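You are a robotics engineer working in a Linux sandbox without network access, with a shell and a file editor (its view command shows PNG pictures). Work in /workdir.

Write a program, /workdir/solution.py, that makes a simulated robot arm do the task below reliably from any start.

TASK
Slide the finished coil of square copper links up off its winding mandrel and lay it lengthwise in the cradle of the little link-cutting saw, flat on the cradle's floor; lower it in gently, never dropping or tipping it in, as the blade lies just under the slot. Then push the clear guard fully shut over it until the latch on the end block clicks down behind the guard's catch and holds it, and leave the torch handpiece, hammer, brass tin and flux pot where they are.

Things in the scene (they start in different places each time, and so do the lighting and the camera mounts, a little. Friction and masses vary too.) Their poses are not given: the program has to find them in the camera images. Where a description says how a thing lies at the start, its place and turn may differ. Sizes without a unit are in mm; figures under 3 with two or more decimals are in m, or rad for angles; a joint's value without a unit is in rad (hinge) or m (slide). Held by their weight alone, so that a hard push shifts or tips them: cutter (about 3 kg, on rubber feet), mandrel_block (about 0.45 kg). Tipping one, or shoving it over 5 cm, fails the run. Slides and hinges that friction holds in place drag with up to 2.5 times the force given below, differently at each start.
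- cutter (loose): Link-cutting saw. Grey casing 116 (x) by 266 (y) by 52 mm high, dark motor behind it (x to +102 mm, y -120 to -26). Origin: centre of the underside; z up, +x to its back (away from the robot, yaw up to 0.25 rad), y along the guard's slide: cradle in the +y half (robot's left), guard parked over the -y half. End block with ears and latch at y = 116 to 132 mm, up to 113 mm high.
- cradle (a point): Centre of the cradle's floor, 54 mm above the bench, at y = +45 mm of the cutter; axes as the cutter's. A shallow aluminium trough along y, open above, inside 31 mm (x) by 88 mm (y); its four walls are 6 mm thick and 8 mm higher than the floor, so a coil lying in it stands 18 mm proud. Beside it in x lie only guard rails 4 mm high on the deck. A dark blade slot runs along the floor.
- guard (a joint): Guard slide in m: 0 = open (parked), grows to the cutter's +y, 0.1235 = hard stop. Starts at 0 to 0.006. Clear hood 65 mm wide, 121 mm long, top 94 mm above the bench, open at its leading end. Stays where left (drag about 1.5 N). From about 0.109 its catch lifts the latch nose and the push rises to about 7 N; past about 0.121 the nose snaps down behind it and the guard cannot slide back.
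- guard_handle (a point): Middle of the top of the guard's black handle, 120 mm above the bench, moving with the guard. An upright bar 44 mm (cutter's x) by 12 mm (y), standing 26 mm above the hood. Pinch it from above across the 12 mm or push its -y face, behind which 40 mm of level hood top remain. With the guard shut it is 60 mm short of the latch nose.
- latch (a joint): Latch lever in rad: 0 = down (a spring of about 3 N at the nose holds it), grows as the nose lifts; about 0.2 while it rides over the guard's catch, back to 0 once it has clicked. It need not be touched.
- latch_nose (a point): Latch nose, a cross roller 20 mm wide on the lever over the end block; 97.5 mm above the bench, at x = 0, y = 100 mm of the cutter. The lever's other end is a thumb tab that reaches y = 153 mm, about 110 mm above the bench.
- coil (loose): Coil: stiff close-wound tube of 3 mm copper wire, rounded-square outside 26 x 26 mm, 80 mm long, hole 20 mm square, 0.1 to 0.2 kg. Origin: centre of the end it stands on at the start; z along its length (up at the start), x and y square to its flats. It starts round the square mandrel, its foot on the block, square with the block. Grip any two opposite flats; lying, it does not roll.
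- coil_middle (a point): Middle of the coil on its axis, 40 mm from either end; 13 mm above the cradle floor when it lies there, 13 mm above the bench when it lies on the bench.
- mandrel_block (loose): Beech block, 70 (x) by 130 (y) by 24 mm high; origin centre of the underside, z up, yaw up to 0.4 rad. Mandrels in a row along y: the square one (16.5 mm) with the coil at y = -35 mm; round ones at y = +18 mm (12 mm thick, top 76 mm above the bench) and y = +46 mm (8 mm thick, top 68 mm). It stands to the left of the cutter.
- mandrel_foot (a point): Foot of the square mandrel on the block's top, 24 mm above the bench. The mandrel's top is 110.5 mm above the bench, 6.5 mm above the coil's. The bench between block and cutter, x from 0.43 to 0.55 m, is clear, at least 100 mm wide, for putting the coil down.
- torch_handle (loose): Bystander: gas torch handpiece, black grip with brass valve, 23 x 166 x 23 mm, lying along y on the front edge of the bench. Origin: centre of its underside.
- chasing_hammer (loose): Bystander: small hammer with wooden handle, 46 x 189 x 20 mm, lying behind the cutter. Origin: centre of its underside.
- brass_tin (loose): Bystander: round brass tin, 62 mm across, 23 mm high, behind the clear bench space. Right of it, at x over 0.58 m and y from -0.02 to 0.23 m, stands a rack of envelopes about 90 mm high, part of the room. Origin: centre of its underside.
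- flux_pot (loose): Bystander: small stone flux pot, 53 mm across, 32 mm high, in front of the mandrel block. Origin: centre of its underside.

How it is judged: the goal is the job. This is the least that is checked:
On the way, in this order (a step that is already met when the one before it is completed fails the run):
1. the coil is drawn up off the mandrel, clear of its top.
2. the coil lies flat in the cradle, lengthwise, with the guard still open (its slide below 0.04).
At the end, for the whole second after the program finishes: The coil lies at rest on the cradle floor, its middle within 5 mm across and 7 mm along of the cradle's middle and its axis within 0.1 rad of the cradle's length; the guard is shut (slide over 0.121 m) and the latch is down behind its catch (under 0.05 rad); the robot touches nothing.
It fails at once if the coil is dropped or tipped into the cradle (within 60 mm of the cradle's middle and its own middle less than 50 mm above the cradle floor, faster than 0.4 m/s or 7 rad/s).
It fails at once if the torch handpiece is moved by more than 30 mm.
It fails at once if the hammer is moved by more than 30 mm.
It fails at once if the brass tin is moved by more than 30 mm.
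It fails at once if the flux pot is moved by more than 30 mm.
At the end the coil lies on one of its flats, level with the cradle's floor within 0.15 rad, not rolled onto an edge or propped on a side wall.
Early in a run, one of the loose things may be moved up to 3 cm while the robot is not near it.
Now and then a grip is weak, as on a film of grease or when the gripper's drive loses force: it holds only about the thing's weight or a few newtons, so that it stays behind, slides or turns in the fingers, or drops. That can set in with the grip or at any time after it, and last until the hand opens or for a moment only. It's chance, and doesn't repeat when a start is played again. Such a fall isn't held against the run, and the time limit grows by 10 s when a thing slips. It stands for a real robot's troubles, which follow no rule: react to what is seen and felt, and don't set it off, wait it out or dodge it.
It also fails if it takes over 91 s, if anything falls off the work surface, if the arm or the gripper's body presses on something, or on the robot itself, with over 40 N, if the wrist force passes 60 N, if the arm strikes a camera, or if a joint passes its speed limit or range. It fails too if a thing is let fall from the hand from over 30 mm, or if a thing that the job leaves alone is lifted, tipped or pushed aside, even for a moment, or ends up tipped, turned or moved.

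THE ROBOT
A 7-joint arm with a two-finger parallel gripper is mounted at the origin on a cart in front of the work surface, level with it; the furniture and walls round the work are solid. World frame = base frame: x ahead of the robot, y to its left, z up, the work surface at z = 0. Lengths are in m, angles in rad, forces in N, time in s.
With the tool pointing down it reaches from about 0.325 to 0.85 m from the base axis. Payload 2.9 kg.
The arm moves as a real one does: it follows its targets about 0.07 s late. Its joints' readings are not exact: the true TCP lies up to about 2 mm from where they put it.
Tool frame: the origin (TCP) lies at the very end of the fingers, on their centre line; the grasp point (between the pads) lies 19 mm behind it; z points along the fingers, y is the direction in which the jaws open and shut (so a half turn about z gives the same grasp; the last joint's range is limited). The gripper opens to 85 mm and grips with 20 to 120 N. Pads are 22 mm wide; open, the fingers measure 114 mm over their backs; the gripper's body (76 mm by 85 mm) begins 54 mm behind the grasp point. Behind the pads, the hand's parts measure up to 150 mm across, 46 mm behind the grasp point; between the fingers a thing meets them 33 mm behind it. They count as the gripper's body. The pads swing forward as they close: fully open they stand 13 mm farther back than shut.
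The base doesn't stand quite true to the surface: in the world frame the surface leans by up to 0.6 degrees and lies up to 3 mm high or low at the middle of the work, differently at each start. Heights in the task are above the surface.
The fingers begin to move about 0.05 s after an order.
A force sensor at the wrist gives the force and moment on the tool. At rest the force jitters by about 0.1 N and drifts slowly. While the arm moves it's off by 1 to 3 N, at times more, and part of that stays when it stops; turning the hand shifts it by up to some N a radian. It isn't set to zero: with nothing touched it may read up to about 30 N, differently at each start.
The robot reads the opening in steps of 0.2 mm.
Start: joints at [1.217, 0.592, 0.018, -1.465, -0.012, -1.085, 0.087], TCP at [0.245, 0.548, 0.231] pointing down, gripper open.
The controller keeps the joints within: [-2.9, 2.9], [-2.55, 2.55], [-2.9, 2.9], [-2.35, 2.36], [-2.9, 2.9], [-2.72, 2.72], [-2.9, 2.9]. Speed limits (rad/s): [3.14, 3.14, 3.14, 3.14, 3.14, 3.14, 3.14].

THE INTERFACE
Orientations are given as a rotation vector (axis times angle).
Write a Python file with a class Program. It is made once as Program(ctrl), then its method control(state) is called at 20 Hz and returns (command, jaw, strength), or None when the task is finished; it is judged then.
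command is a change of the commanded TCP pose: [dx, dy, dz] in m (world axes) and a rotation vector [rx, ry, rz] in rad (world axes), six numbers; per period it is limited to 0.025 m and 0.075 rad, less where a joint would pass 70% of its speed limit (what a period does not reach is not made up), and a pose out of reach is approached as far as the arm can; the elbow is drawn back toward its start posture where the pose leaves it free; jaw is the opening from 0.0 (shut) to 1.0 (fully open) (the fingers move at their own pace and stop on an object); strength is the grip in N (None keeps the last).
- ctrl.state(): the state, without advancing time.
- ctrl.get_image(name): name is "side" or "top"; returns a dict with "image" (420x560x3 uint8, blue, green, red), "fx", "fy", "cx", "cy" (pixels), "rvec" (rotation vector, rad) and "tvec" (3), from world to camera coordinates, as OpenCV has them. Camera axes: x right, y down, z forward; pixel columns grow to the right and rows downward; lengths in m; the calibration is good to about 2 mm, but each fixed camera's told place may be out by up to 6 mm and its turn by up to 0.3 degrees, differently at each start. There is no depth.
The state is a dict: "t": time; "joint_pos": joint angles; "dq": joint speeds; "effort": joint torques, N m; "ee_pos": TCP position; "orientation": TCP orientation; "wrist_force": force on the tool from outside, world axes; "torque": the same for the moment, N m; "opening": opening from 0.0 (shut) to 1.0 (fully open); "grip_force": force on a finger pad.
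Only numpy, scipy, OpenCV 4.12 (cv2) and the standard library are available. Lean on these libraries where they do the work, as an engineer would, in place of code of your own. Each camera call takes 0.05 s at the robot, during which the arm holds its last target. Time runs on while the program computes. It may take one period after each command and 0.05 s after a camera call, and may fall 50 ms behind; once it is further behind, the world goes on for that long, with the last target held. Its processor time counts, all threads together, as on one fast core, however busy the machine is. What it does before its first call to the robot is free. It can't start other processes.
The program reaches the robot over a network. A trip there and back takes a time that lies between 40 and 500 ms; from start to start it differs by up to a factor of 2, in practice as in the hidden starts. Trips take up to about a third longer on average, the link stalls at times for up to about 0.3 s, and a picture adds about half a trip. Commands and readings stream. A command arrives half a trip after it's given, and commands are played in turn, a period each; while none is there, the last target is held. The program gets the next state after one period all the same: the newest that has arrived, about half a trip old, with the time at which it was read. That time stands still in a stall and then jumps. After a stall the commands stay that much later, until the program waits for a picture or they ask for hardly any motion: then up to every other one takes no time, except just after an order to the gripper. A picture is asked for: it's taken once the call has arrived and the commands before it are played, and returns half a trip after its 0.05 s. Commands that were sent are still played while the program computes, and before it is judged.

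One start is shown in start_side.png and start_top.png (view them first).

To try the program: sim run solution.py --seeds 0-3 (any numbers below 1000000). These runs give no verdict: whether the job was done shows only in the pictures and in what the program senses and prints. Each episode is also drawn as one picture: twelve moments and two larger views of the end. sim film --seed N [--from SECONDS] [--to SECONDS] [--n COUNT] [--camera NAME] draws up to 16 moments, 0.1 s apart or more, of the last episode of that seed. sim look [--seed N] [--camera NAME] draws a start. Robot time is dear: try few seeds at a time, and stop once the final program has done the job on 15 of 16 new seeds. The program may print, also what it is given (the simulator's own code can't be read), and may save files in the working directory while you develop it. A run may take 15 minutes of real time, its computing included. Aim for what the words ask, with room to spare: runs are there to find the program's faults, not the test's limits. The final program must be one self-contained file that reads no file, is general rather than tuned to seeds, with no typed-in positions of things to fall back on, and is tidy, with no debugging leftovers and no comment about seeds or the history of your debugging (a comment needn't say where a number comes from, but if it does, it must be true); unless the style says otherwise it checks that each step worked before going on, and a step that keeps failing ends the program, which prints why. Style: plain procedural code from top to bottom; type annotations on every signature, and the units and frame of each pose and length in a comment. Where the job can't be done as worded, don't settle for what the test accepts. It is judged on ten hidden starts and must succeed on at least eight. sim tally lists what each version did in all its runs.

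View /workdir/start_side.png

View /workdir/start_top.png

```bash
cd /workdir; ls -la; sim --help; sim run --help; sim look --help; sim film --help; nproc; python3 -V
```

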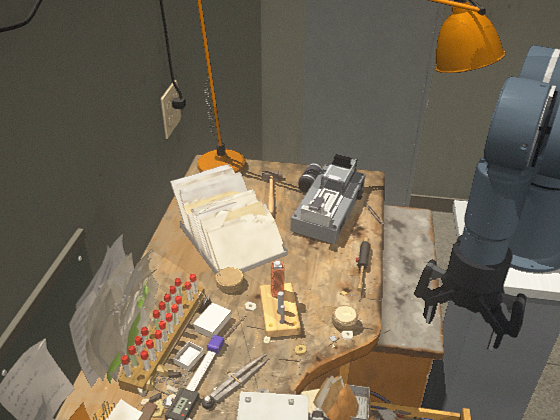

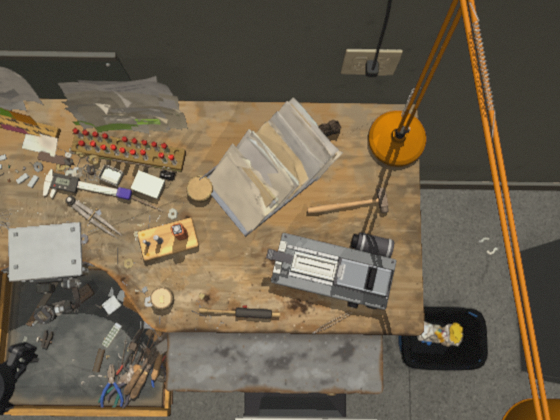

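```text
total 792
drwxr-xr-x  3 agent agent   4096 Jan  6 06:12 .
drwxr-xr-x 23 root  root    4096 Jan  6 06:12 ..
drwxr-xr-x  2 agent agent   4096 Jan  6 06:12 pics
-rw-r--r--  1 agent agent 429773 Jan  1  1970 start_side.png
-rw-r--r--  1 agent agent 366495 Jan  1  1970 start_top.png
usage: sim [-h] {run,look,film,tally} ...

positional arguments:
  {run,look,film,tally}

options:
  -h, --help            show this help message and exit
usage: sim run [-h] [--seeds SEEDS] [--film] program

positional arguments:
  program

options:
  -h, --help     show this help message and exit
  --seeds SEEDS
  --film
usage: sim look [-h] [--seed SEED] [--camera CAMERA]

options:
  -h, --help       show this help message and exit
  --seed SEED
  --camera CAMERA
usage: sim film [-h] [--seed SEED] [--from START] [--to STOP] [--n N]
                [--camera CAMERA]

options:
  -h, --help       show this help message and exit
  --seed SEED
  --from START
  --to STOP
  --n N
  --camera CAMERA
4
Python 3.13.15
```

```bash
cd /workdir; sim look --seed 1; ls -la pics; sim tally
cat > cap.py <<'E'
import numpy as np, pickle, time
class Program:
    def __init__(s, ctrl):
        s.c=ctrl; s.n=0
    def control(s, st):
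        d={'st':st,'im':[]}
        for k in range(2):
          for n in ('top','side'):
            d['im'].append((n,s.c.get_image(n)))
            print(s.c.state()['t'])
        for n,i in d['im'][:2]: print(n,{k:v for k,v in i.items() if k!='image'})
        print(st)
        pickle.dump(d,open('data/cap_%d.pkl'%(time.time()*1000),'wb'))
        return None
E
mkdir -p data; sim run cap.py --seeds 0-1; ls data pics
```

```text
picture: /workdir/pics/look_1.png
total 428
drwxr-xr-x 2 agent agent   4096 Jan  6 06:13 .
drwxr-xr-x 3 agent agent   4096 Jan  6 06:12 ..
-rw-r--r-- 1 agent agent 428187 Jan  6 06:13 look_1.png
no runs yet
seed 0: ran (2.18 s)
  peaks (forces smoothed over 0.04 s; joint_speed as a share of its limit): {'wrist_N': 0.15, 'joint_speed': 0.0}
  printed:
    0.1583
    0.3833
    0.6
    0.8167
    top {'fx': 608.0502443245346, 'fy': 608.0502443245346, 'cx': 280.7845135005257, 'cy': 212.93531048031613, 'rvec': array([ 2.13089566, -2.12597335,  0.1827912 ]), 'tvec': array([0.09466175, 0.6019948 , 1.30901695])}
    side {'fx': 573.3141281749845, 'fy': 573.3141281749845, 'cx': 280.2232204406283, 'cy': 206.36931782546904, 'rvec': array([ 0.21492302, -2.70882972,  1.39796253]), 'tvec': array([0.57818186, 0.09080528, 1.36109132])}
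    {'t': 0.0, 'joint_pos': array([ 1.21658904,  0.59199791,  0.02003168, -1.47124823, -0.01051139,
           -1.08494915,  0.08725617]), 'dq': array([-0.00805938, -0.00219387, -0.00631353,  0.0003119 ,  0.00012717,
            0.00362542,  0.00049873]), 'effort': array([-3.73158616e-01, -1.27110709e+02, -7.24860032e+00,  2.25032864e+01,
           -1.77874606e+00, -2.61653587e-02,  4.75225110e-02]), 'ee_pos': array([0.24276925, 0.54508268, 0.22890091]), 'orientation': array([ 2.6335251 ,  1.70836246, -0.00986323]), 'wrist_force': array([  5.69253408,  10.98770744, -18.40738563]), 'torque': array([ 0.2595379 , -0.3333004 , -0.12104547]), 'grip_force': 0.0, 'opening': 1.0001170960187353}
seed 1: ran (1.94 s)
  peaks (forces smoothed over 0.04 s; joint_speed as a share of its limit): {'wrist_N': 0.65, 'joint_speed': 0.0}
  printed:
    0.125
    0.2833
    0.4417
    0.6083
    top {'fx': 608.0502443245346, 'fy': 608.0502443245346, 'cx': 280.7845135005257, 'cy': 212.93531048031613, 'rvec': array([ 2.13011629, -2.17043109,  0.15949126]), 'tvec': array([0.08973639, 0.56729486, 1.32176808])}
    side {'fx': 573.3141281749845, 'fy': 573.3141281749845, 'cx': 280.2232204406283, 'cy': 206.36931782546904, 'rvec': array([ 0.20318788, -2.73500474,  1.39430055]), 'tvec': array([0.57402817, 0.08506663, 1.38870727])}
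    {'t': 0.0, 'joint_pos': array([ 1.21669592,  0.60216335,  0.02010239, -1.47150834, -0.01044104,
           -1.08487645,  0.08718491]), 'dq': array([-0.01166667, -0.00349687, -0.00462964,  0.0050225 , -0.00077298,
            0.00305753,  0.00135148]), 'effort': array([-7.84854266e-01, -8.19396104e+01, -7.39476541e+00,  2.25243259e+01,
           -1.74629944e+00, -9.79155215e-02,  4.68131076e-02]), 'ee_pos': array([0.24210317, 0.54364339, 0.2227601 ]), 'orientation': array([ 2.6281705 ,  1.70525669, -0.02293522]), 'wrist_force': array([  1.64914172, -10.44163638,  -4.74569577]), 'torque': array([-0.11108528,  0.03288461, -0.13129038]), 'grip_force': 0.0, 'opening': 1.0001170960187353}
2 run
data:
cap_1799216058808.pkl
cap_1799216064098.pkl

pics:
look_1.png
```

```bash
cd /workdir; cat > zoom.py <<'E'
import pickle,glob,cv2,numpy as np
for k,f in enumerate(sorted(glob.glob('data/cap_*'))):
    d=pickle.load(open(f,'rb'))
    t=d['im'][0][1];s=d['im'][1][1]
    for c in (t,s):
        R=cv2.Rodrigues(c['rvec'])[0]; print(-R.T@c['tvec'])
    print(np.std(t['image'].astype(float)-d['im'][2][1]['image']))
    a=cv2.resize(t['image'][190:340,120:420],None,fx=5,fy=5,interpolation=cv2.INTER_CUBIC)
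    b=cv2.resize(s['image'][140:350,220:400],None,fx=5,fy=5,interpolation=cv2.INTER_CUBIC)
    cv2.imwrite(f'z{k}t.png',a);cv2.imwrite(f'z{k}s.png',b)
E
python3 zoom.py; python3 -c "
import cv2;print(cv2.imread('pics/look_1.png').shape)"
```

View /workdir/z0t.png

View /workdir/z0s.png

View /workdir/z1t.png

View /workdir/z1s.png

View /workdir/pics/look_1.png

```text
[0.37595    0.0888961  1.38841853]
[0.41210085 1.14660501 0.88358496]
2.077711519062942
[0.36492565 0.09106778 1.39406596]
[0.3873508  1.13631282 0.86825225]
2.038887117479653
(420, 560, 3)
```

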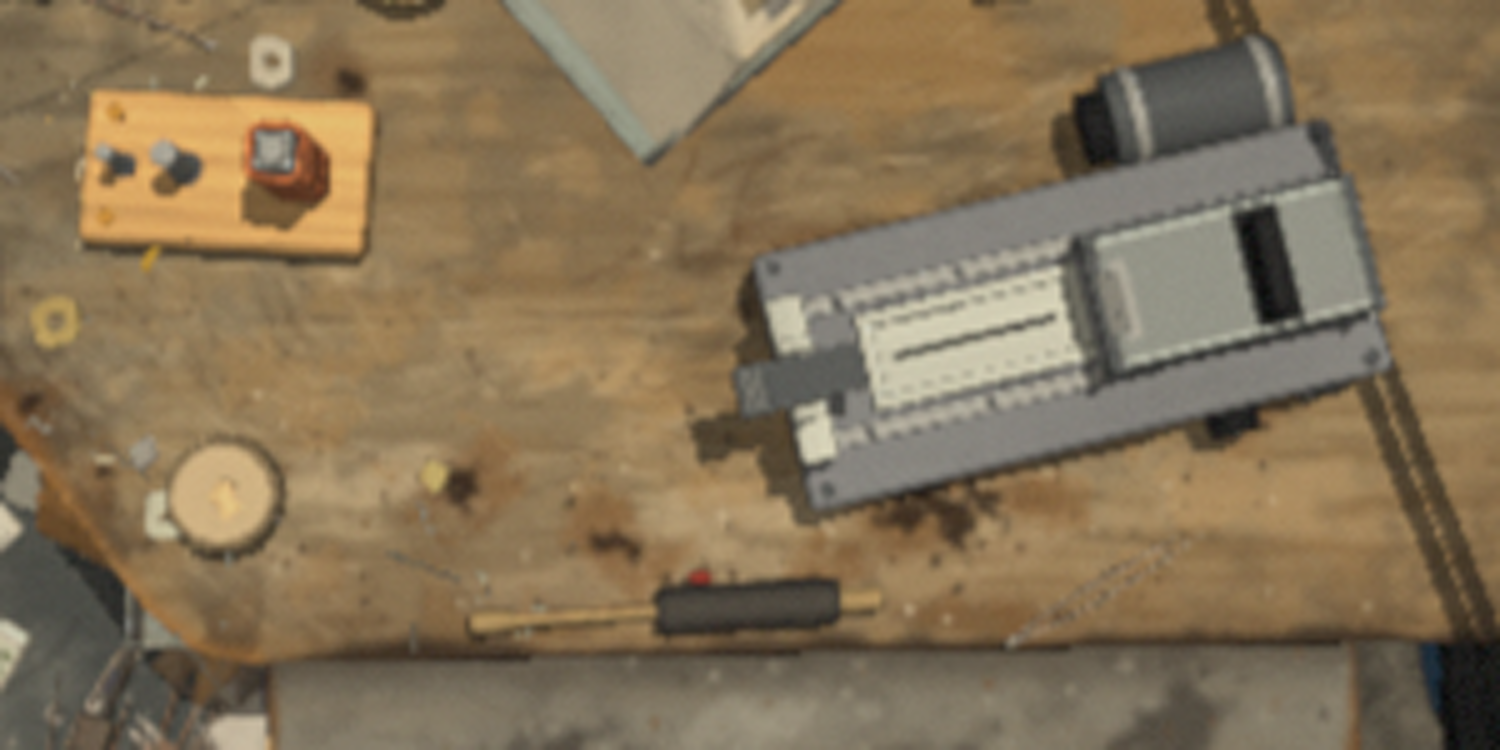

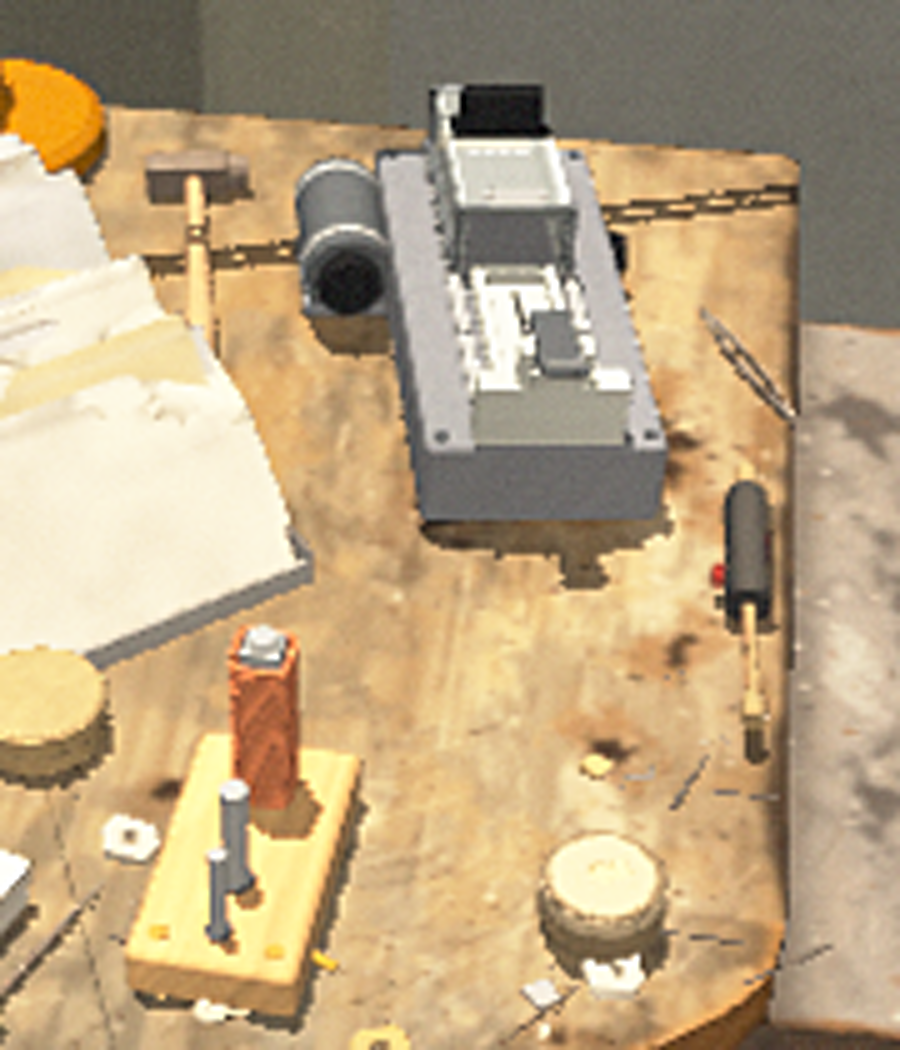

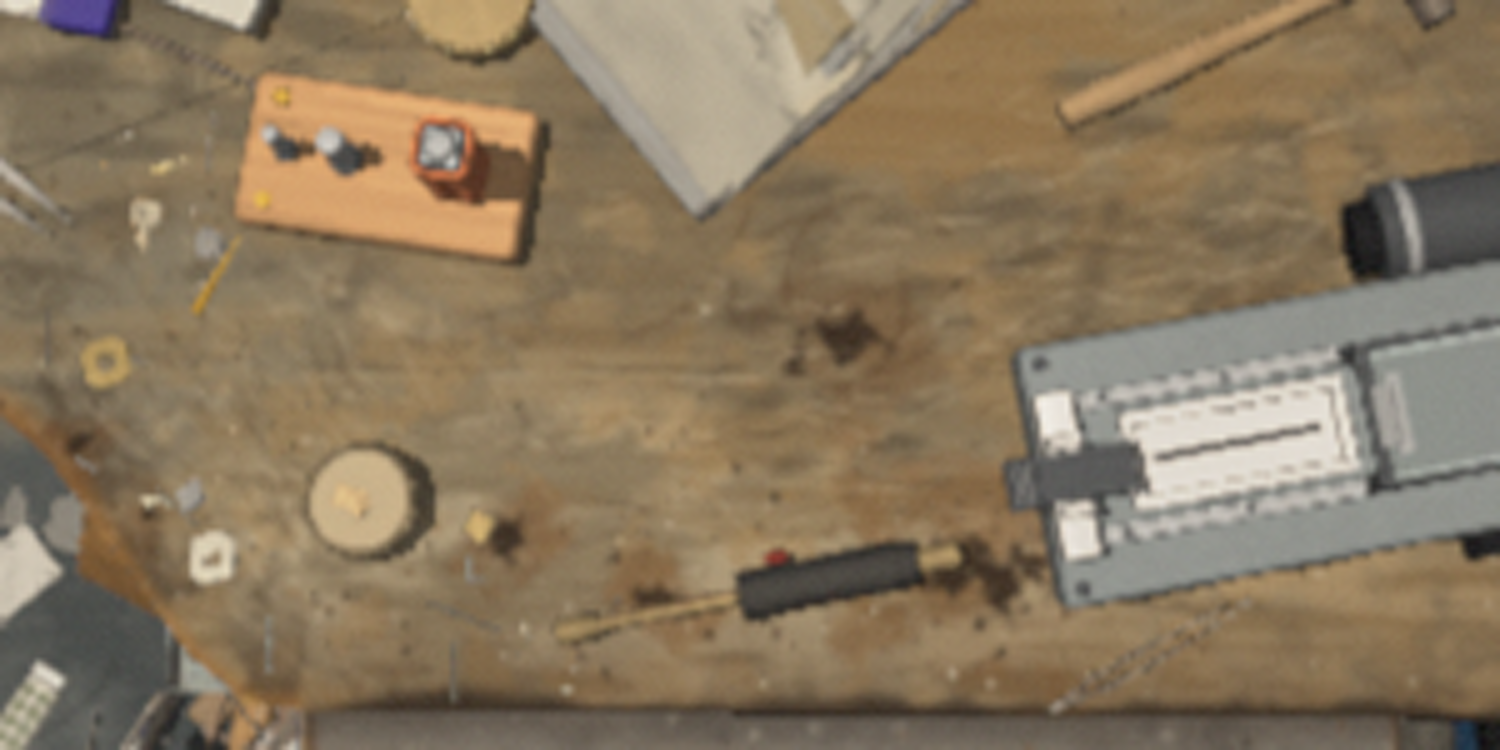

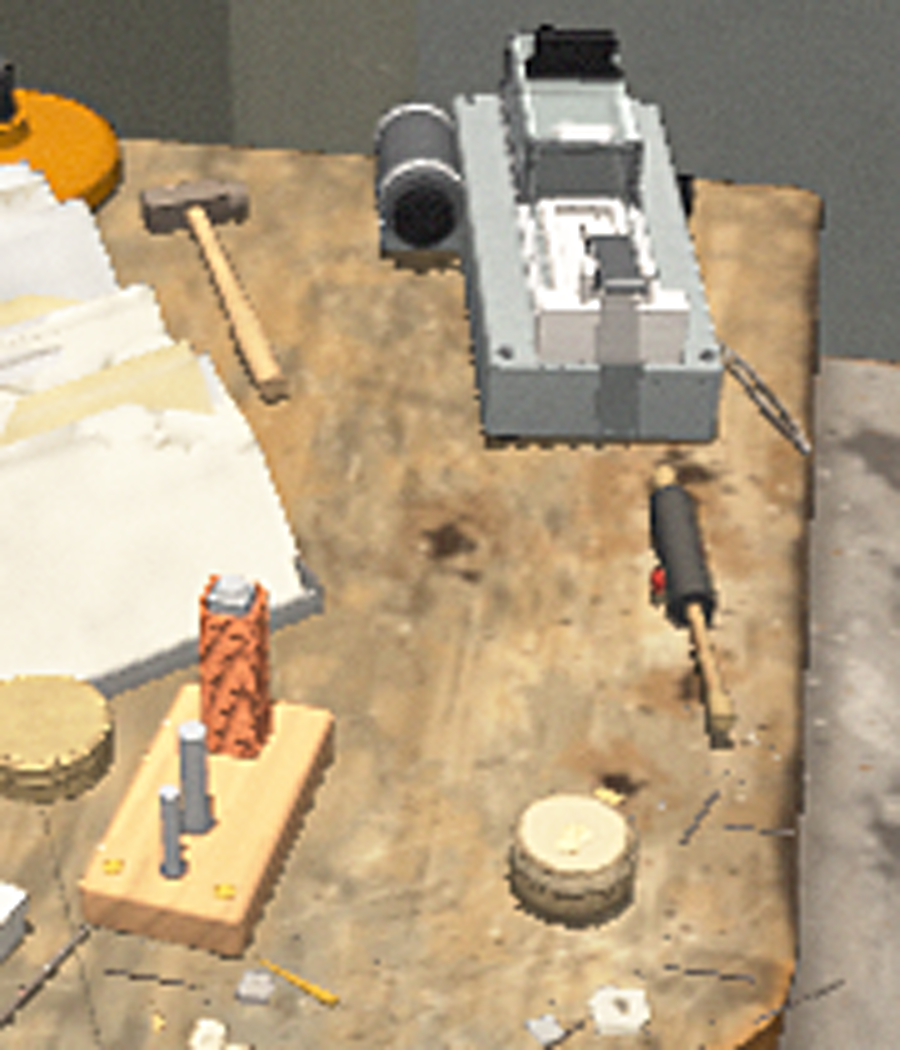

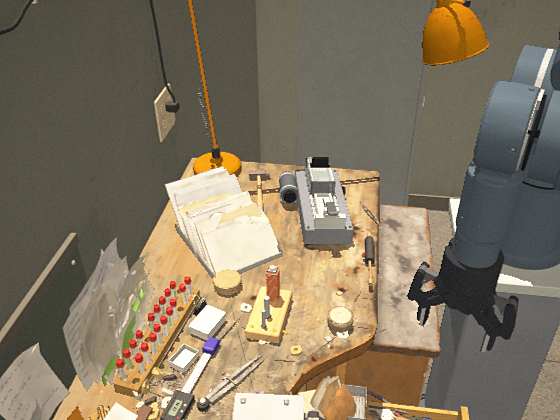

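```bash
cd /workdir; cat > util.py <<'E'
import pickle,glob,cv2,numpy as np
def ortho(c,z,x0,x1,y0,y1,res=0.0004):
    X,Y=np.meshgrid(np.arange(x1,x0,-res),np.arange(y1,y0,-res),indexing='ij')
    R=cv2.Rodrigues(c['rvec'])[0];P=np.stack([X,Y,X*0+z],-1)@R.T+c['tvec']
    return cv2.remap(c['image'],(P[...,0]/P[...,2]*c['fx']+c['cx']).astype('f4'),(P[...,1]/P[...,2]*c['fy']+c['cy']).astype('f4'),cv2.INTER_CUBIC)
def back(c,u,v,z):
    R=cv2.Rodrigues(c['rvec'])[0];o=-R.T@c['tvec'];d=R.T@np.array([(u-c['cx'])/c['fx'],(v-c['cy'])/c['fy'],1]);return o+d*(z-o[2])/d[2]
E
python3 -c "
from util import *
fs=sorted(glob.glob('data/cap_*'))
for f,pts in zip(fs,[[(273,150,.11),(975,337,.054),(225,495,.032)],[(441,147,.11),(1238,442,.054),(360,500,.032)]]):
    t=pickle.load(open(f,'rb'))['im'][0][1]
    for u,v,z in pts: print(back(t,120+u/5-.4,190+v/5-.4,z))
"
cat > exp1.py <<'E'
import numpy as np, pickle, time
from scipy.spatial.transform import Rotation as Ro
def tool(az,tilt):
    # fingers point along azimuth az, tilted from straight down
    return Ro.from_euler('z',az)*Ro.from_euler('y',np.pi-tilt)
class Program:
    def __init__(s, ctrl):
        s.c=ctrl; s.g=s.run(); s.log=[]; s.ims=[]; s.jaw=1.
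    def control(s, st):
        s.st=st
        try: r=next(s.g)
        except StopIteration:
            pickle.dump((s.log,s.ims),open('data/exp1.pkl','wb')); return None
        s.log.append((st,r)); return r
    def move(s,p,R,T):
        p0=s.st['ee_pos'];R0=Ro.from_rotvec(s.st['orientation'])
        dp=np.array(p)-p0;dr=(R*R0.inv()).as_rotvec();n=int(T*20)
        u=np.linspace(0,1,n+1);w=np.diff(3*u**2-2*u**3)
        for k in w: yield np.r_[dp,dr]*k,s.jaw,40
        for k in range(10): yield np.zeros(6),s.jaw,40
        print(round(s.st['t'],2),(s.st['ee_pos']-p).round(4),(Ro.from_rotvec(s.st['orientation'])*R.inv()).as_rotvec().round(4),s.st['joint_pos'].round(2),s.st['wrist_force'].round(1))
    def snap(s):
        s.ims.append((s.st,s.c.get_image('top'),s.c.get_image('side')))
    def run(s):
        s.snap()
        print(Ro.from_rotvec(s.st['orientation']).as_matrix())
        for k in range(10): yield np.zeros(6),s.jaw,40
        F=Ro.from_euler('z',np.pi)
        R0=Ro.from_rotvec(s.st['orientation'])
        if (tool(0,0)*R0.inv()).magnitude()<(tool(0,0)*F*R0.inv()).magnitude(): F=Ro.identity()
        print(F.as_rotvec())
        s.jaw=.6
        yield from s.move([.48,.27,.22],tool(0,.5)*F,2.5); s.snap()
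        yield from s.move([.48,.27,.17],tool(0,1.05)*F,2); s.snap()
        s.jaw=0
        yield from s.move([.48,.17,.10],tool(0,1.05)*F,2); s.snap()
        s.jaw=.6
        yield from s.move([.48,.17,.10],tool(0,1.05)*F,.5); s.snap()
        yield from s.move([.48,.17,.17],tool(-.4,1.05)*F,2); s.snap()
        yield from s.move([.48,.17,.17],tool(.4,1.05)*F,2); s.snap()
        yield from s.move([.48,.17,.17],tool(0,-.5)*F,3); s.snap()
        s.jaw=.31
        yield from s.move([.42,-.02,.17],tool(-1.57,-.5)*F,3); s.snap()
        s.jaw=0
        yield from s.move([.42,-.1,.17],tool(-1.57,0)*F,2); s.snap()
E
sim run exp1.py --seeds 0; ls pics
```

```text
[0.54878714 0.30567452 0.11      ]
[0.46785567 0.00684327 0.054     ]
[0.4057253  0.33923133 0.032     ]
[0.57818651 0.25210744 0.11      ]
[ 0.45690711 -0.09405043  0.054     ]
[0.43174985 0.29422803 0.032     ]
seed 0: ran (29.87 s)
  peaks (forces smoothed over 0.04 s; joint_speed as a share of its limit): {'wrist_N': 3.65, 'joint_speed': 0.68}
  printed:
    [[ 0.40763566  0.91313622 -0.00392452]
     [ 0.91312067 -0.40765234 -0.00549702]
     [-0.00661937 -0.00134278 -0.99997719]]
    [0.         0.         3.14159265]
    3.88 [0.0022 0.0018 0.0019] [ 0.0013 -0.0059 -0.0069] [ 1.29  0.65 -0.64 -1.93  0.02 -0.3   0.81] [  8.6   7.8 -16.6]
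    6.83 [ 0.      0.     -0.0009] [-0.0113 -0.0014  0.005 ] [ 1.68  1.35 -0.83 -2.14  0.61  0.43  0.9 ] [  7.2   8.  -14.8]
    9.78 [-0.0004  0.0005 -0.0005] [ 0.0062  0.0033 -0.0019] [ 1.37  1.42 -0.54 -2.35  0.6   0.97  0.93] [  7.2   7.7 -14.7]
    11.21 [0.0004 0.0013 0.0022] [ 0.0026 -0.0013  0.002 ] [ 1.38  1.42 -0.54 -2.35  0.6   0.97  0.93] [  7.1   8.  -14.9]
    14.14 [ 0.0007  0.0009 -0.0001] [ 0.0002  0.0006 -0.0034] [ 1.68  1.53 -1.01 -2.02  0.69 -0.01  1.11] [  7.3   7.1 -15.3]
    17.09 [ 0.0507  0.0657 -0.0116] [-0.0416  0.0061 -0.099 ] [ 1.24  1.33 -0.72 -2.35  0.13  1.15  0.87] [  6.9   8.7 -14.4]
    21.02 [ 0.0005 -0.0021  0.0017] [-0.0017 -0.002  -0.0024] [ 0.16  0.77  0.29 -1.37 -0.01 -1.48  0.42] [  8.1   7.9 -20.3]
    24.96 [ 0.0002  0.0011 -0.0001] [ 0.0022  0.0004 -0.0011] [-0.31  0.54 -0.06 -1.85  0.59 -1.03  0.83] [  5.6   3.4 -20.6]
    27.89 [-0.001  -0.0008 -0.0003] [-0.0033  0.0032  0.0025] [ 0.06  0.48 -0.24 -1.93  0.16 -0.75  1.29] [  5.9   3.  -18.4]
seed 0 drawn, picture: /workdir/pics/film_3_0.png
1 run
film_3_0.png
look_1.png
```

```bash
cd /workdir; python3 -c "
from util import *
log,ims=pickle.load(open('data/exp1.pkl','rb'))
rows=[]
for i in (2,3,4,8,9):
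    st,t,s=ims[i];row=[]
    for c in (t,s):
        R=cv2.Rodrigues(c['rvec'])[0];P=R@st['ee_pos']+c['tvec'];u=P[0]/P[2]*c['fx']+c['cx'];v=P[1]/P[2]*c['fy']+c['cy']
        u0,v0=int(u)-40,int(v)-50
        a=cv2.resize(c['image'][v0:v0+80,u0:u0+80],None,fx=5,fy=5,interpolation=cv2.INTER_CUBIC)
        cv2.circle(a,(int((u-u0+.5)*5),int((v-v0+.5)*5)),2,(0,255,0),-1);row.append(a)
    rows.append(np.vstack(row))
cv2.imwrite('z.png',np.hstack(rows))
"
```

View /workdir/z.png

View /workdir/pics/film_3_0.png

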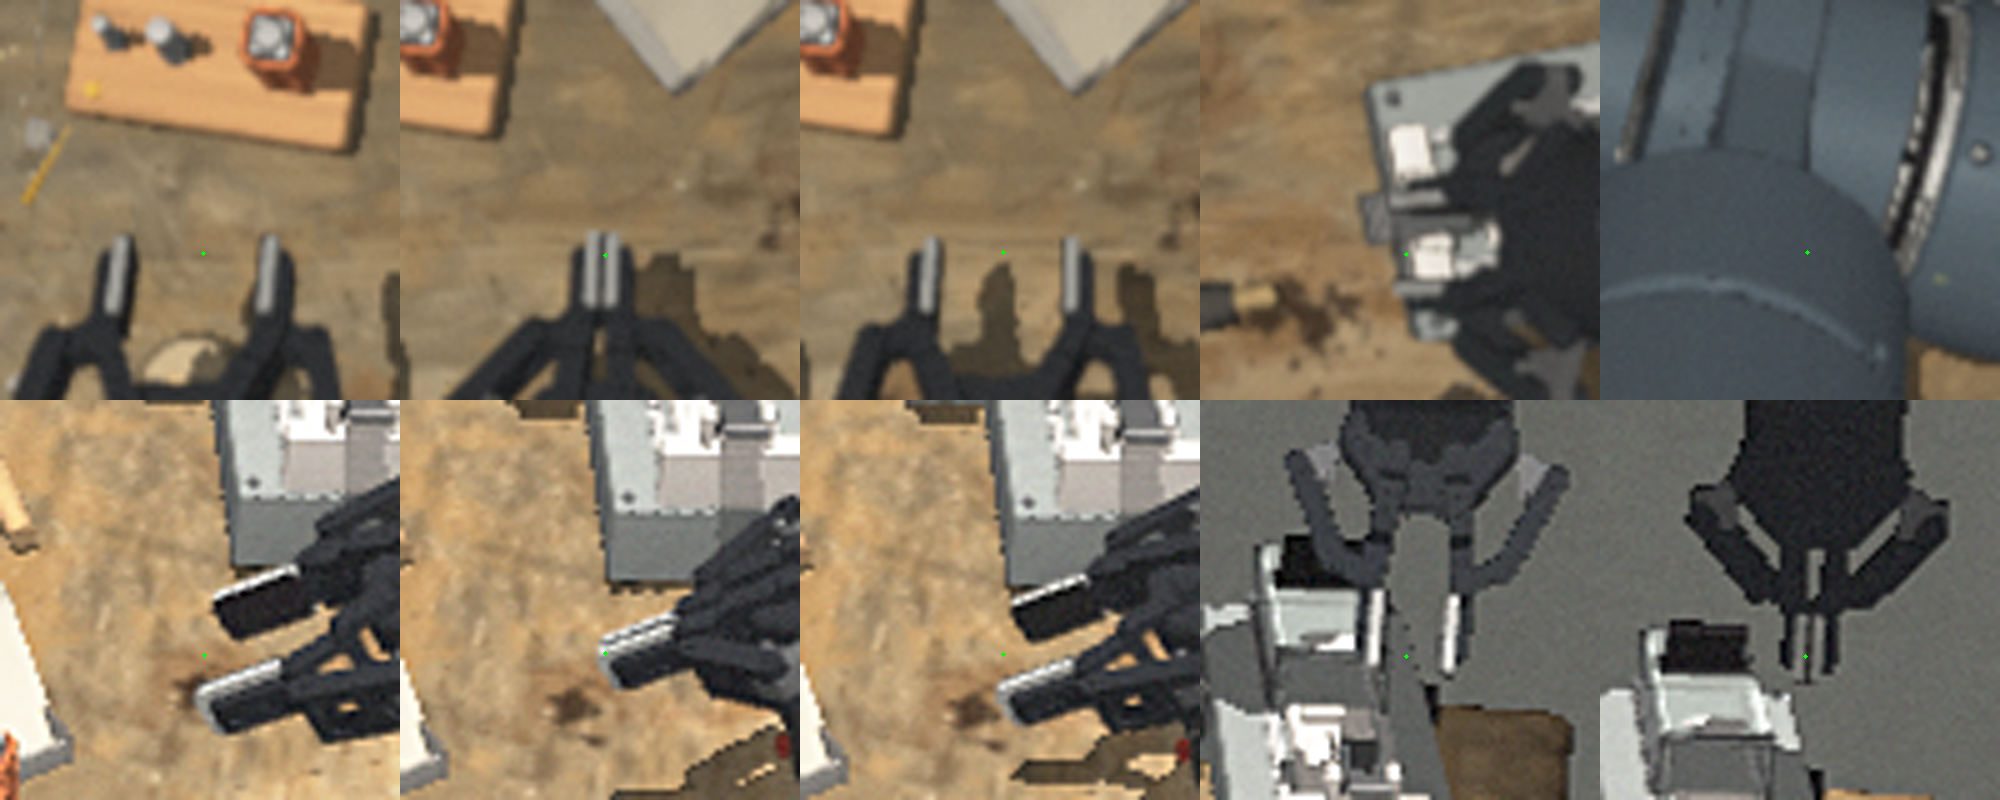

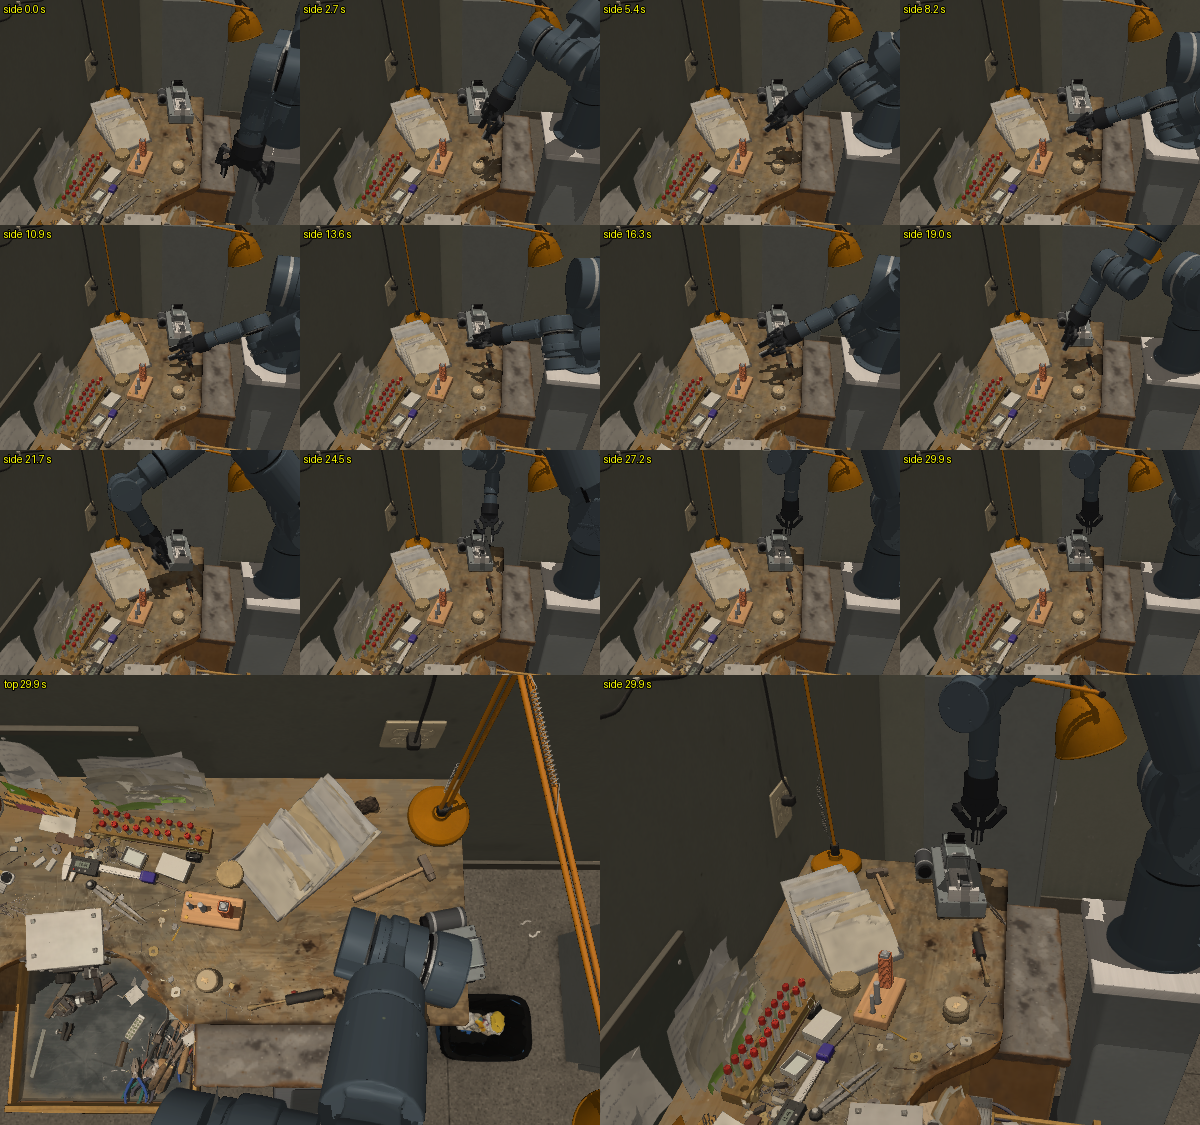

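```bash
cd /workdir; cat > kin.py <<'E'
from util import *
from scipy.spatial.transform import Rotation as Ro
from scipy.optimize import least_squares
import itertools
log,ims=pickle.load(open('data/exp1.pkl','rb'))
Q=np.array([s['joint_pos'] for s,_ in log])[::4];P=np.array([s['ee_pos'] for s,_ in log])[::4];O=Ro.from_rotvec([s['orientation'] for s,_ in log][::4])
best=[]
for sg in itertools.product([1,-1],repeat=6):
    sg=(1,)+sg;R=Ro.identity(len(Q));Rs=[R]
    for j in range(7):
        R=R*Ro.from_euler('zy'[j%2],sg[j]*Q[:,j:j+1]);Rs.append(R)
    E=R.inv()*O;m=E.mean();best.append(((E*m.inv()).magnitude().max(),sg,m.as_rotvec(),Rs))
best.sort(key=lambda b:b[0]);print([b[:3] for b in best[:2]])
Rs=best[0][3]
use=[(0,2),(2,0),(2,1),(2,2),(3,0),(4,0),(4,1),(4,2),(5,0),(6,0),(6,1),(6,2)]
A=np.stack([Rs[i].as_matrix()[:,:,k].ravel() for i,k in use],1)
x=np.linalg.lstsq(A,P.ravel(),rcond=None)[0];print(dict(zip(use,x.round(4))),np.abs(A@x-P.ravel()).max())
import matplotlib;matplotlib.use('Agg');import matplotlib.pyplot as pl
t=np.array([s['t'] for s,_ in log]);p=np.array([s['ee_pos'] for s,_ in log]);c=np.cumsum([r[0][:3] for _,r in log],0)+[.245,.548,.231]
f,a=pl.subplots(4,figsize=(16,12));a[0].plot(t,(p-c)*1e3);a[0].set_ylim(-15,15);a[0].grid();a[1].plot(t,[s['wrist_force']-log[0][0]['wrist_force'] for s,_ in log]);a[2].plot(t,[s['opening'] for s,_ in log]);a[3].plot(t,[s['joint_pos'] for s,_ in log]);pl.savefig('z.png')
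E
python3 kin.py
```

View /workdir/z.png

```text
[(np.float64(1.1297360343934987e-15), (1, 1, 1, -1, 1, -1, 1), array([-8.31090347e-18,  3.48785457e-16, -3.14158011e+00])), (np.float64(1.0667611262594308), (1, 1, 1, 1, -1, -1, -1), array([ 2.42649248,  0.16179887, -0.32049025]))]
{(0, 2): np.float64(0.3712), (2, 0): np.float64(0.0), (2, 1): np.float64(0.1266), (2, 2): np.float64(0.4755), (3, 0): np.float64(-0.0), (4, 0): np.float64(-0.0), (4, 1): np.float64(-0.0993), (4, 2): np.float64(0.3736), (5, 0): np.float64(-0.0), (6, 0): np.float64(-0.0), (6, 1): np.float64(-0.074), (6, 2): np.float64(0.3591)} 6.661338147750939e-16
Traceback (most recent call last):
  File "/workdir/kin.py", line 18, in <module>
    import matplotlib;matplotlib.use('Agg');import matplotlib.pyplot as pl
    ^^^^^^^^^^^^^^^^^
ModuleNotFoundError: No module named 'matplotlib'
```

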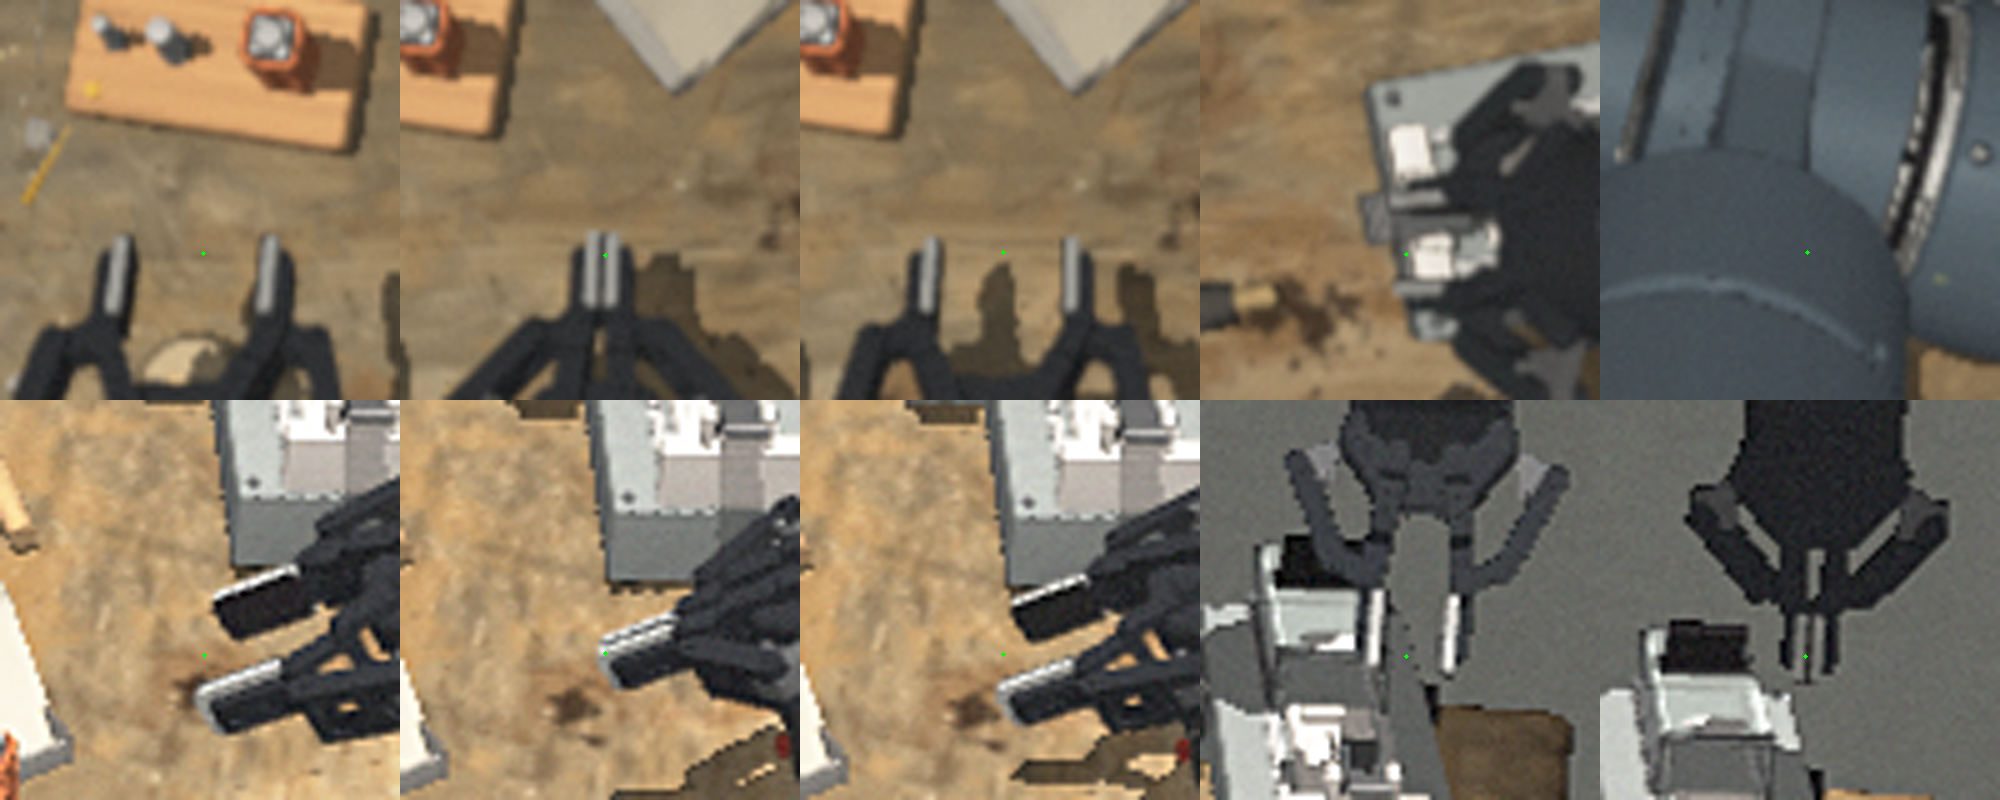

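```bash
cd /workdir; python3 -c "
from util import *
np.set_printoptions(suppress=True,linewidth=200)
log,ims=pickle.load(open('data/exp1.pkl','rb'))
c=np.cumsum([r[0][:3] for _,r in log],0)+[.245,.548,.231]
for i in list(range(0,12))+list(range(50,75))+list(range(105,125))+list(range(160,200)):
    s=log[i][0];print(i,round(s['t'],3),((s['ee_pos']-c[i])*1e3).round(1),(log[i][1][0][:3]*1e3).round(1),(s['wrist_force']-log[0][0]['wrist_force']).round(1),round(s['opening'],3),np.abs(s['dq']).max().round(3))
"
```

```text
0 0.0 [-2.2 -2.9 -2.1] [0. 0. 0.] [0. 0. 0.] 1.0 0.008
1 0.433 [-2.2 -3.  -2.1] [0. 0. 0.] [-0.1 -0.2 -0.1] 1.0 0.003
2 0.492 [-2.3 -2.9 -2.1] [0. 0. 0.] [-0.2 -0.1 -0.2] 1.0 0.002
3 0.533 [-2.2 -2.9 -2.1] [0. 0. 0.] [-0.2 -0.  -0.2] 1.0 0.003
4 0.583 [-2.2 -2.9 -2. ] [0. 0. 0.] [-0.2 -0.1 -0.3] 1.0 0.003
5 0.642 [-2.2 -2.9 -2. ] [0. 0. 0.] [-0.2 -0.1 -0.1] 1.0 0.002
6 0.692 [-2.2 -2.9 -2. ] [0. 0. 0.] [-0.3 -0.2 -0.1] 1.0 0.002
7 0.742 [-2.2 -2.9 -2. ] [0. 0. 0.] [-0.1 -0.1 -0.2] 1.0 0.001
8 0.792 [-2.2 -2.9 -2.1] [0. 0. 0.] [-0.  -0.1 -0.2] 1.0 0.004
9 0.833 [-2.3 -2.9 -2. ] [0. 0. 0.] [-0.1 -0.2  0. ] 1.0 0.002
10 0.892 [-2.5 -2.6 -2. ] [ 0.3 -0.3 -0. ] [ 0.  -0.2 -0.1] 1.0 0.003
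11 0.942 [-3.3 -1.6 -2. ] [ 0.8 -1.  -0. ] [-0.1 -0.4 -0.1] 1.0 0.002
50 2.883 [-22.2  27.9   7.9] [ 4.4 -5.1 -0.2] [ 3.  -3.2  1.8] 0.601 0.328
51 2.942 [-20.2  25.5   7.6] [ 4.  -4.7 -0.2] [ 3.6 -2.1  1.6] 0.601 0.308
52 2.992 [-19.1  24.4   7.4] [ 3.6 -4.2 -0.1] [ 2.6 -3.5  1.9] 0.601 0.289
53 3.042 [-17.8  23.2   7. ] [ 3.2 -3.7 -0.1] [ 2.8 -2.6  2.8] 0.601 0.275
54 3.092 [-16.6  21.8   6. ] [ 2.8 -3.2 -0.1] [ 3.  -1.7  2.3] 0.601 0.243
55 3.133 [-15.9  20.9   4.9] [ 2.3 -2.7 -0.1] [ 2.4 -2.5  1.7] 0.601 0.226
56 3.183 [-13.9  18.3   3.5] [ 1.9 -2.1 -0.1] [ 2.7 -3.   1.5] 0.601 0.2
57 3.233 [-11.6  14.9   2.3] [ 1.4 -1.6 -0.1] [ 3.3 -3.4  1.3] 0.601 0.177
58 3.283 [-9.2 11.6  1.4] [ 0.8 -1.  -0. ] [ 3.2 -3.2  1.6] 0.601 0.153
59 3.342 [-6.1  7.6  0.7] [ 0.3 -0.3 -0. ] [ 3.1 -3.7  1.6] 0.601 0.123
60 3.392 [-3.7  4.5  0.4] [0. 0. 0.] [ 2.7 -3.4  2.1] 0.601 0.105
61 3.442 [-2.   2.4  0.2] [0. 0. 0.] [ 2.9 -3.3  2.2] 0.601 0.077
62 3.492 [-0.8  0.9  0.2] [0. 0. 0.] [ 3.  -2.9  1.8] 0.601 0.054
63 3.533 [-0.2  0.2  0.1] [0. 0. 0.] [ 3.2 -3.   1.6] 0.601 0.034
64 3.583 [-0.  -0.1  0.2] [0. 0. 0.] [ 2.8 -3.1  1.8] 0.601 0.026
65 3.633 [ 0.  -0.2  0.2] [0. 0. 0.] [ 2.6 -3.   1.6] 0.601 0.018
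66 3.683 [-0.  -0.4  0.1] [0. 0. 0.] [ 2.8 -2.9  1.9] 0.601 0.016
67 3.733 [-0.  -0.6  0. ] [0. 0. 0.] [ 2.8 -2.9  1.7] 0.601 0.016
68 3.792 [-0.1 -0.8 -0.1] [0. 0. 0.] [ 2.9 -3.1  2. ] 0.601 0.02
69 3.833 [-0.1 -1.  -0.1] [0. 0. 0.] [ 2.9 -3.2  1.9] 0.601 0.016
70 3.883 [-0.1 -1.1 -0.1] [-0.  -0.  -0.1] [ 2.9 -3.2  1.8] 0.601 0.014
71 4.383 [ 0.8 -2.   0.7] [-0.  -0.  -0.3] [ 2.9 -3.   1.8] 0.601 0.001
72 4.433 [ 0.7 -2.   1.1] [-0.  -0.  -0.5] [ 2.8 -2.8  1.9] 0.601 0.004
73 4.475 [ 0.8 -1.9  1.7] [-0.  -0.  -0.6] [ 2.9 -2.7  1.7] 0.601 0.004
74 4.525 [ 0.8 -1.9  2.5] [-0.  -0.  -0.8] [ 2.7 -2.9  1.8] 0.601 0.055
105 6.075 [1.  2.8 2.5] [-0.  -0.  -0.8] [ 1.7 -2.7  3.6] 0.601 0.413
106 6.133 [1.4 2.6 2.3] [-0.  -0.  -0.6] [ 1.3 -3.2  3.5] 0.601 0.372
107 6.175 [1.6 2.6 2.3] [-0.  -0.  -0.5] [ 1.4 -3.1  4.1] 0.601 0.345
108 6.233 [1.8 2.4 2.1] [-0.  -0.  -0.3] [ 1.3 -3.3  3.7] 0.601 0.303
109 6.283 [2.  1.8 1.9] [-0.  -0.  -0.1] [ 1.1 -3.   3.5] 0.601 0.293
110 6.333 [2.  1.1 1.8] [0. 0. 0.] [ 1.5 -3.2  4.4] 0.601 0.254
111 6.375 [1.7 0.9 1.1] [0. 0. 0.] [ 1.8 -3.2  3.5] 0.601 0.205
112 6.425 [1.2 0.9 0.3] [0. 0. 0.] [ 1.1 -3.   3.3] 0.601 0.145
113 6.483 [ 0.8  0.6 -0.2] [0. 0. 0.] [ 1.2 -3.1  3.6] 0.601 0.087
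114 6.533 [0.8 0.6 0. ] [0. 0. 0.] [ 1.3 -3.1  3.9] 0.601 0.066
115 6.583 [ 0.7 -0.   0.1] [0. 0. 0.] [ 1.5 -3.2  4.1] 0.601 0.062
116 6.625 [ 0.6 -0.3 -0.2] [0. 0. 0.] [ 1.3 -3.1  3.7] 0.601 0.061
117 6.675 [ 0.4 -0.4 -0.4] [0. 0. 0.] [ 1.5 -2.8  4. ] 0.601 0.063
118 6.725 [ 0.3 -0.7 -0.6] [0. 0. 0.] [ 1.8 -3.   4. ] 0.601 0.058
119 6.775 [ 0.2 -1.  -0.9] [0. 0. 0.] [ 1.4 -3.1  3.7] 0.601 0.054
120 6.825 [-0.  -0.9 -1. ] [-0.  -0.2 -0.1] [ 1.5 -3.   3.6] 0.601 0.053
121 7.325 [-0.6  0.7  1. ] [-0.  -0.5 -0.4] [ 1.6 -3.   3.7] 0.601 0.004
122 7.375 [-0.6  1.6  1.5] [-0.  -0.9 -0.6] [ 1.8 -3.   3.6] 0.601 0.003
123 7.417 [-0.6  2.8  2.4] [-0.  -1.2 -0.8] [ 1.3 -3.   3.5] 0.601 0.01
124 7.475 [-0.6  4.3  3.4] [-0.  -1.5 -1. ] [ 2.  -2.9  4. ] 0.546 0.038
160 9.275 [0.8 2.3 3.4] [0. 0. 0.] [ 1.6 -3.2  4.1] 0.0 0.147
161 9.325 [0.6 0.9 2. ] [0. 0. 0.] [ 1.9 -3.1  3.9] 0.0 0.13
162 9.375 [0.1 0.2 0.6] [0. 0. 0.] [ 1.7 -3.2  3.8] 0.0 0.108
163 9.417 [-0.3 -0.3 -0.6] [0. 0. 0.] [ 1.4 -3.2  3.6] 0.0 0.075
164 9.475 [-0.4 -0.9 -1.5] [0. 0. 0.] [ 1.7 -3.5  3.6] 0.0 0.015
165 9.525 [-0.4 -0.9 -1.4] [0. 0. 0.] [ 1.7 -3.3  3.5] 0.0 0.009
166 9.575 [-0.4 -0.6 -1.3] [0. 0. 0.] [ 1.6 -3.   3.9] 0.0 0.005
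167 9.625 [-0.4 -0.7 -1.5] [0. 0. 0.] [ 1.7 -3.2  3.8] 0.0 0.008
168 9.675 [-0.4 -0.8 -1.5] [0. 0. 0.] [ 1.5 -3.6  3.9] 0.0 0.004
169 9.717 [-0.4 -0.7 -1.4] [0. 0. 0.] [ 1.4 -3.4  3.7] 0.0 0.006
170 9.775 [-0.4 -0.6 -1.6] [ 0. -0.  0.] [ 1.5 -3.3  3.7] 0.0 0.003
171 10.267 [ 0.2 -0.9 -0.4] [ 0. -0.  0.] [ 1.5 -3.2  3.5] 0.0 0.002
172 10.308 [ 0.1 -0.9 -0.4] [ 0.  -0.1  0.1] [ 1.6 -3.5  3.6] 0.0 0.003
173 10.358 [ 0.1 -0.8 -0.4] [ 0.1 -0.1  0.1] [ 1.6 -3.4  3.8] 0.0 0.003
174 10.417 [ 0.  -0.7 -0.5] [ 0.1 -0.1  0.1] [ 1.5 -3.3  3.8] 0.055 0.003
175 10.467 [ 0.  -0.7 -0.4] [ 0.1 -0.1  0.1] [ 1.7 -3.   3.8] 0.142 0.004
176 10.508 [ 0.  -0.6 -0.4] [ 0.1 -0.1  0.1] [ 1.5 -3.2  3.8] 0.215 0.006
177 10.558 [ 0.1 -0.6 -0.3] [ 0.  -0.1  0.1] [ 1.4 -3.1  3.8] 0.301 0.005
178 10.617 [ 0.2 -0.6 -0.1] [ 0. -0.  0.] [ 1.5 -3.2  3.8] 0.404 0.006
179 10.667 [ 0.2 -0.7  0.1] [ 0. -0.  0.] [ 1.7 -3.2  4. ] 0.491 0.004
180 10.708 [ 0.3 -0.7  0.2] [0. 0. 0.] [ 1.5 -3.3  3.8] 0.564 0.005
181 10.758 [ 0.4 -0.7  0.4] [0. 0. 0.] [ 1.3 -3.4  4. ] 0.598 0.048
182 10.817 [ 0.4 -0.7  0.6] [0. 0. 0.] [ 1.5 -3.5  3.8] 0.601 0.016
183 10.867 [ 0.3 -0.1  0.6] [0. 0. 0.] [ 1.3 -3.2  3.8] 0.601 0.02
184 10.908 [0.2 0.2 0.6] [0. 0. 0.] [ 1.8 -3.   3.7] 0.601 0.009
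185 10.967 [0.1 0.3 0.6] [0. 0. 0.] [ 1.5 -3.   3.7] 0.601 0.007
186 11.008 [0.1 0.5 0.6] [0. 0. 0.] [ 1.5 -3.1  3.6] 0.601 0.005
187 11.067 [0.  0.6 0.6] [0. 0. 0.] [ 1.6 -3.   3.5] 0.601 0.003
188 11.117 [-0.   0.7  0.6] [0. 0. 0.] [ 1.3 -3.3  3.5] 0.601 0.004
189 11.158 [-0.   0.7  0.6] [0. 0. 0.] [ 1.3 -3.1  3.6] 0.601 0.002
190 11.208 [-0.   0.7  0.5] [-0.  -0.   0.1] [ 1.4 -3.   3.5] 0.601 0.005
191 11.692 [-0.1 -0.5 -0.2] [-0.  -0.   0.4] [ 1.3 -3.1  3.7] 0.601 0.002
192 11.75 [-0.1 -0.5 -0.8] [-0.  -0.   0.6] [ 1.6 -3.2  3.7] 0.601 0.003
193 11.792 [-0.1 -0.5 -1.6] [-0.  -0.   0.8] [ 1.6 -3.1  3.4] 0.601 0.003
194 11.842 [-0.  -0.5 -2.6] [-0. -0.  1.] [ 1.4 -3.1  3.4] 0.601 0.027
195 11.9 [ 0.1 -0.6 -2.9] [-0.  -0.   1.2] [ 2.  -3.5  3.1] 0.601 0.051
196 11.95 [ 0.2 -0.8 -2.8] [-0.  -0.   1.4] [ 2.6 -2.5  3.9] 0.601 0.138
197 12.0 [-0.6 -3.2 -4.1] [-0.  -0.   1.5] [ 1.6 -3.6  3.4] 0.601 0.324
198 12.042 [-1.3 -5.5 -6.1] [-0.  -0.   1.7] [ 1.1 -4.3  3.6] 0.601 0.368
199 12.092 [-1.3 -5.7 -8. ] [-0.  -0.   1.8] [ 1.9 -3.2  3.1] 0.601 0.354
```

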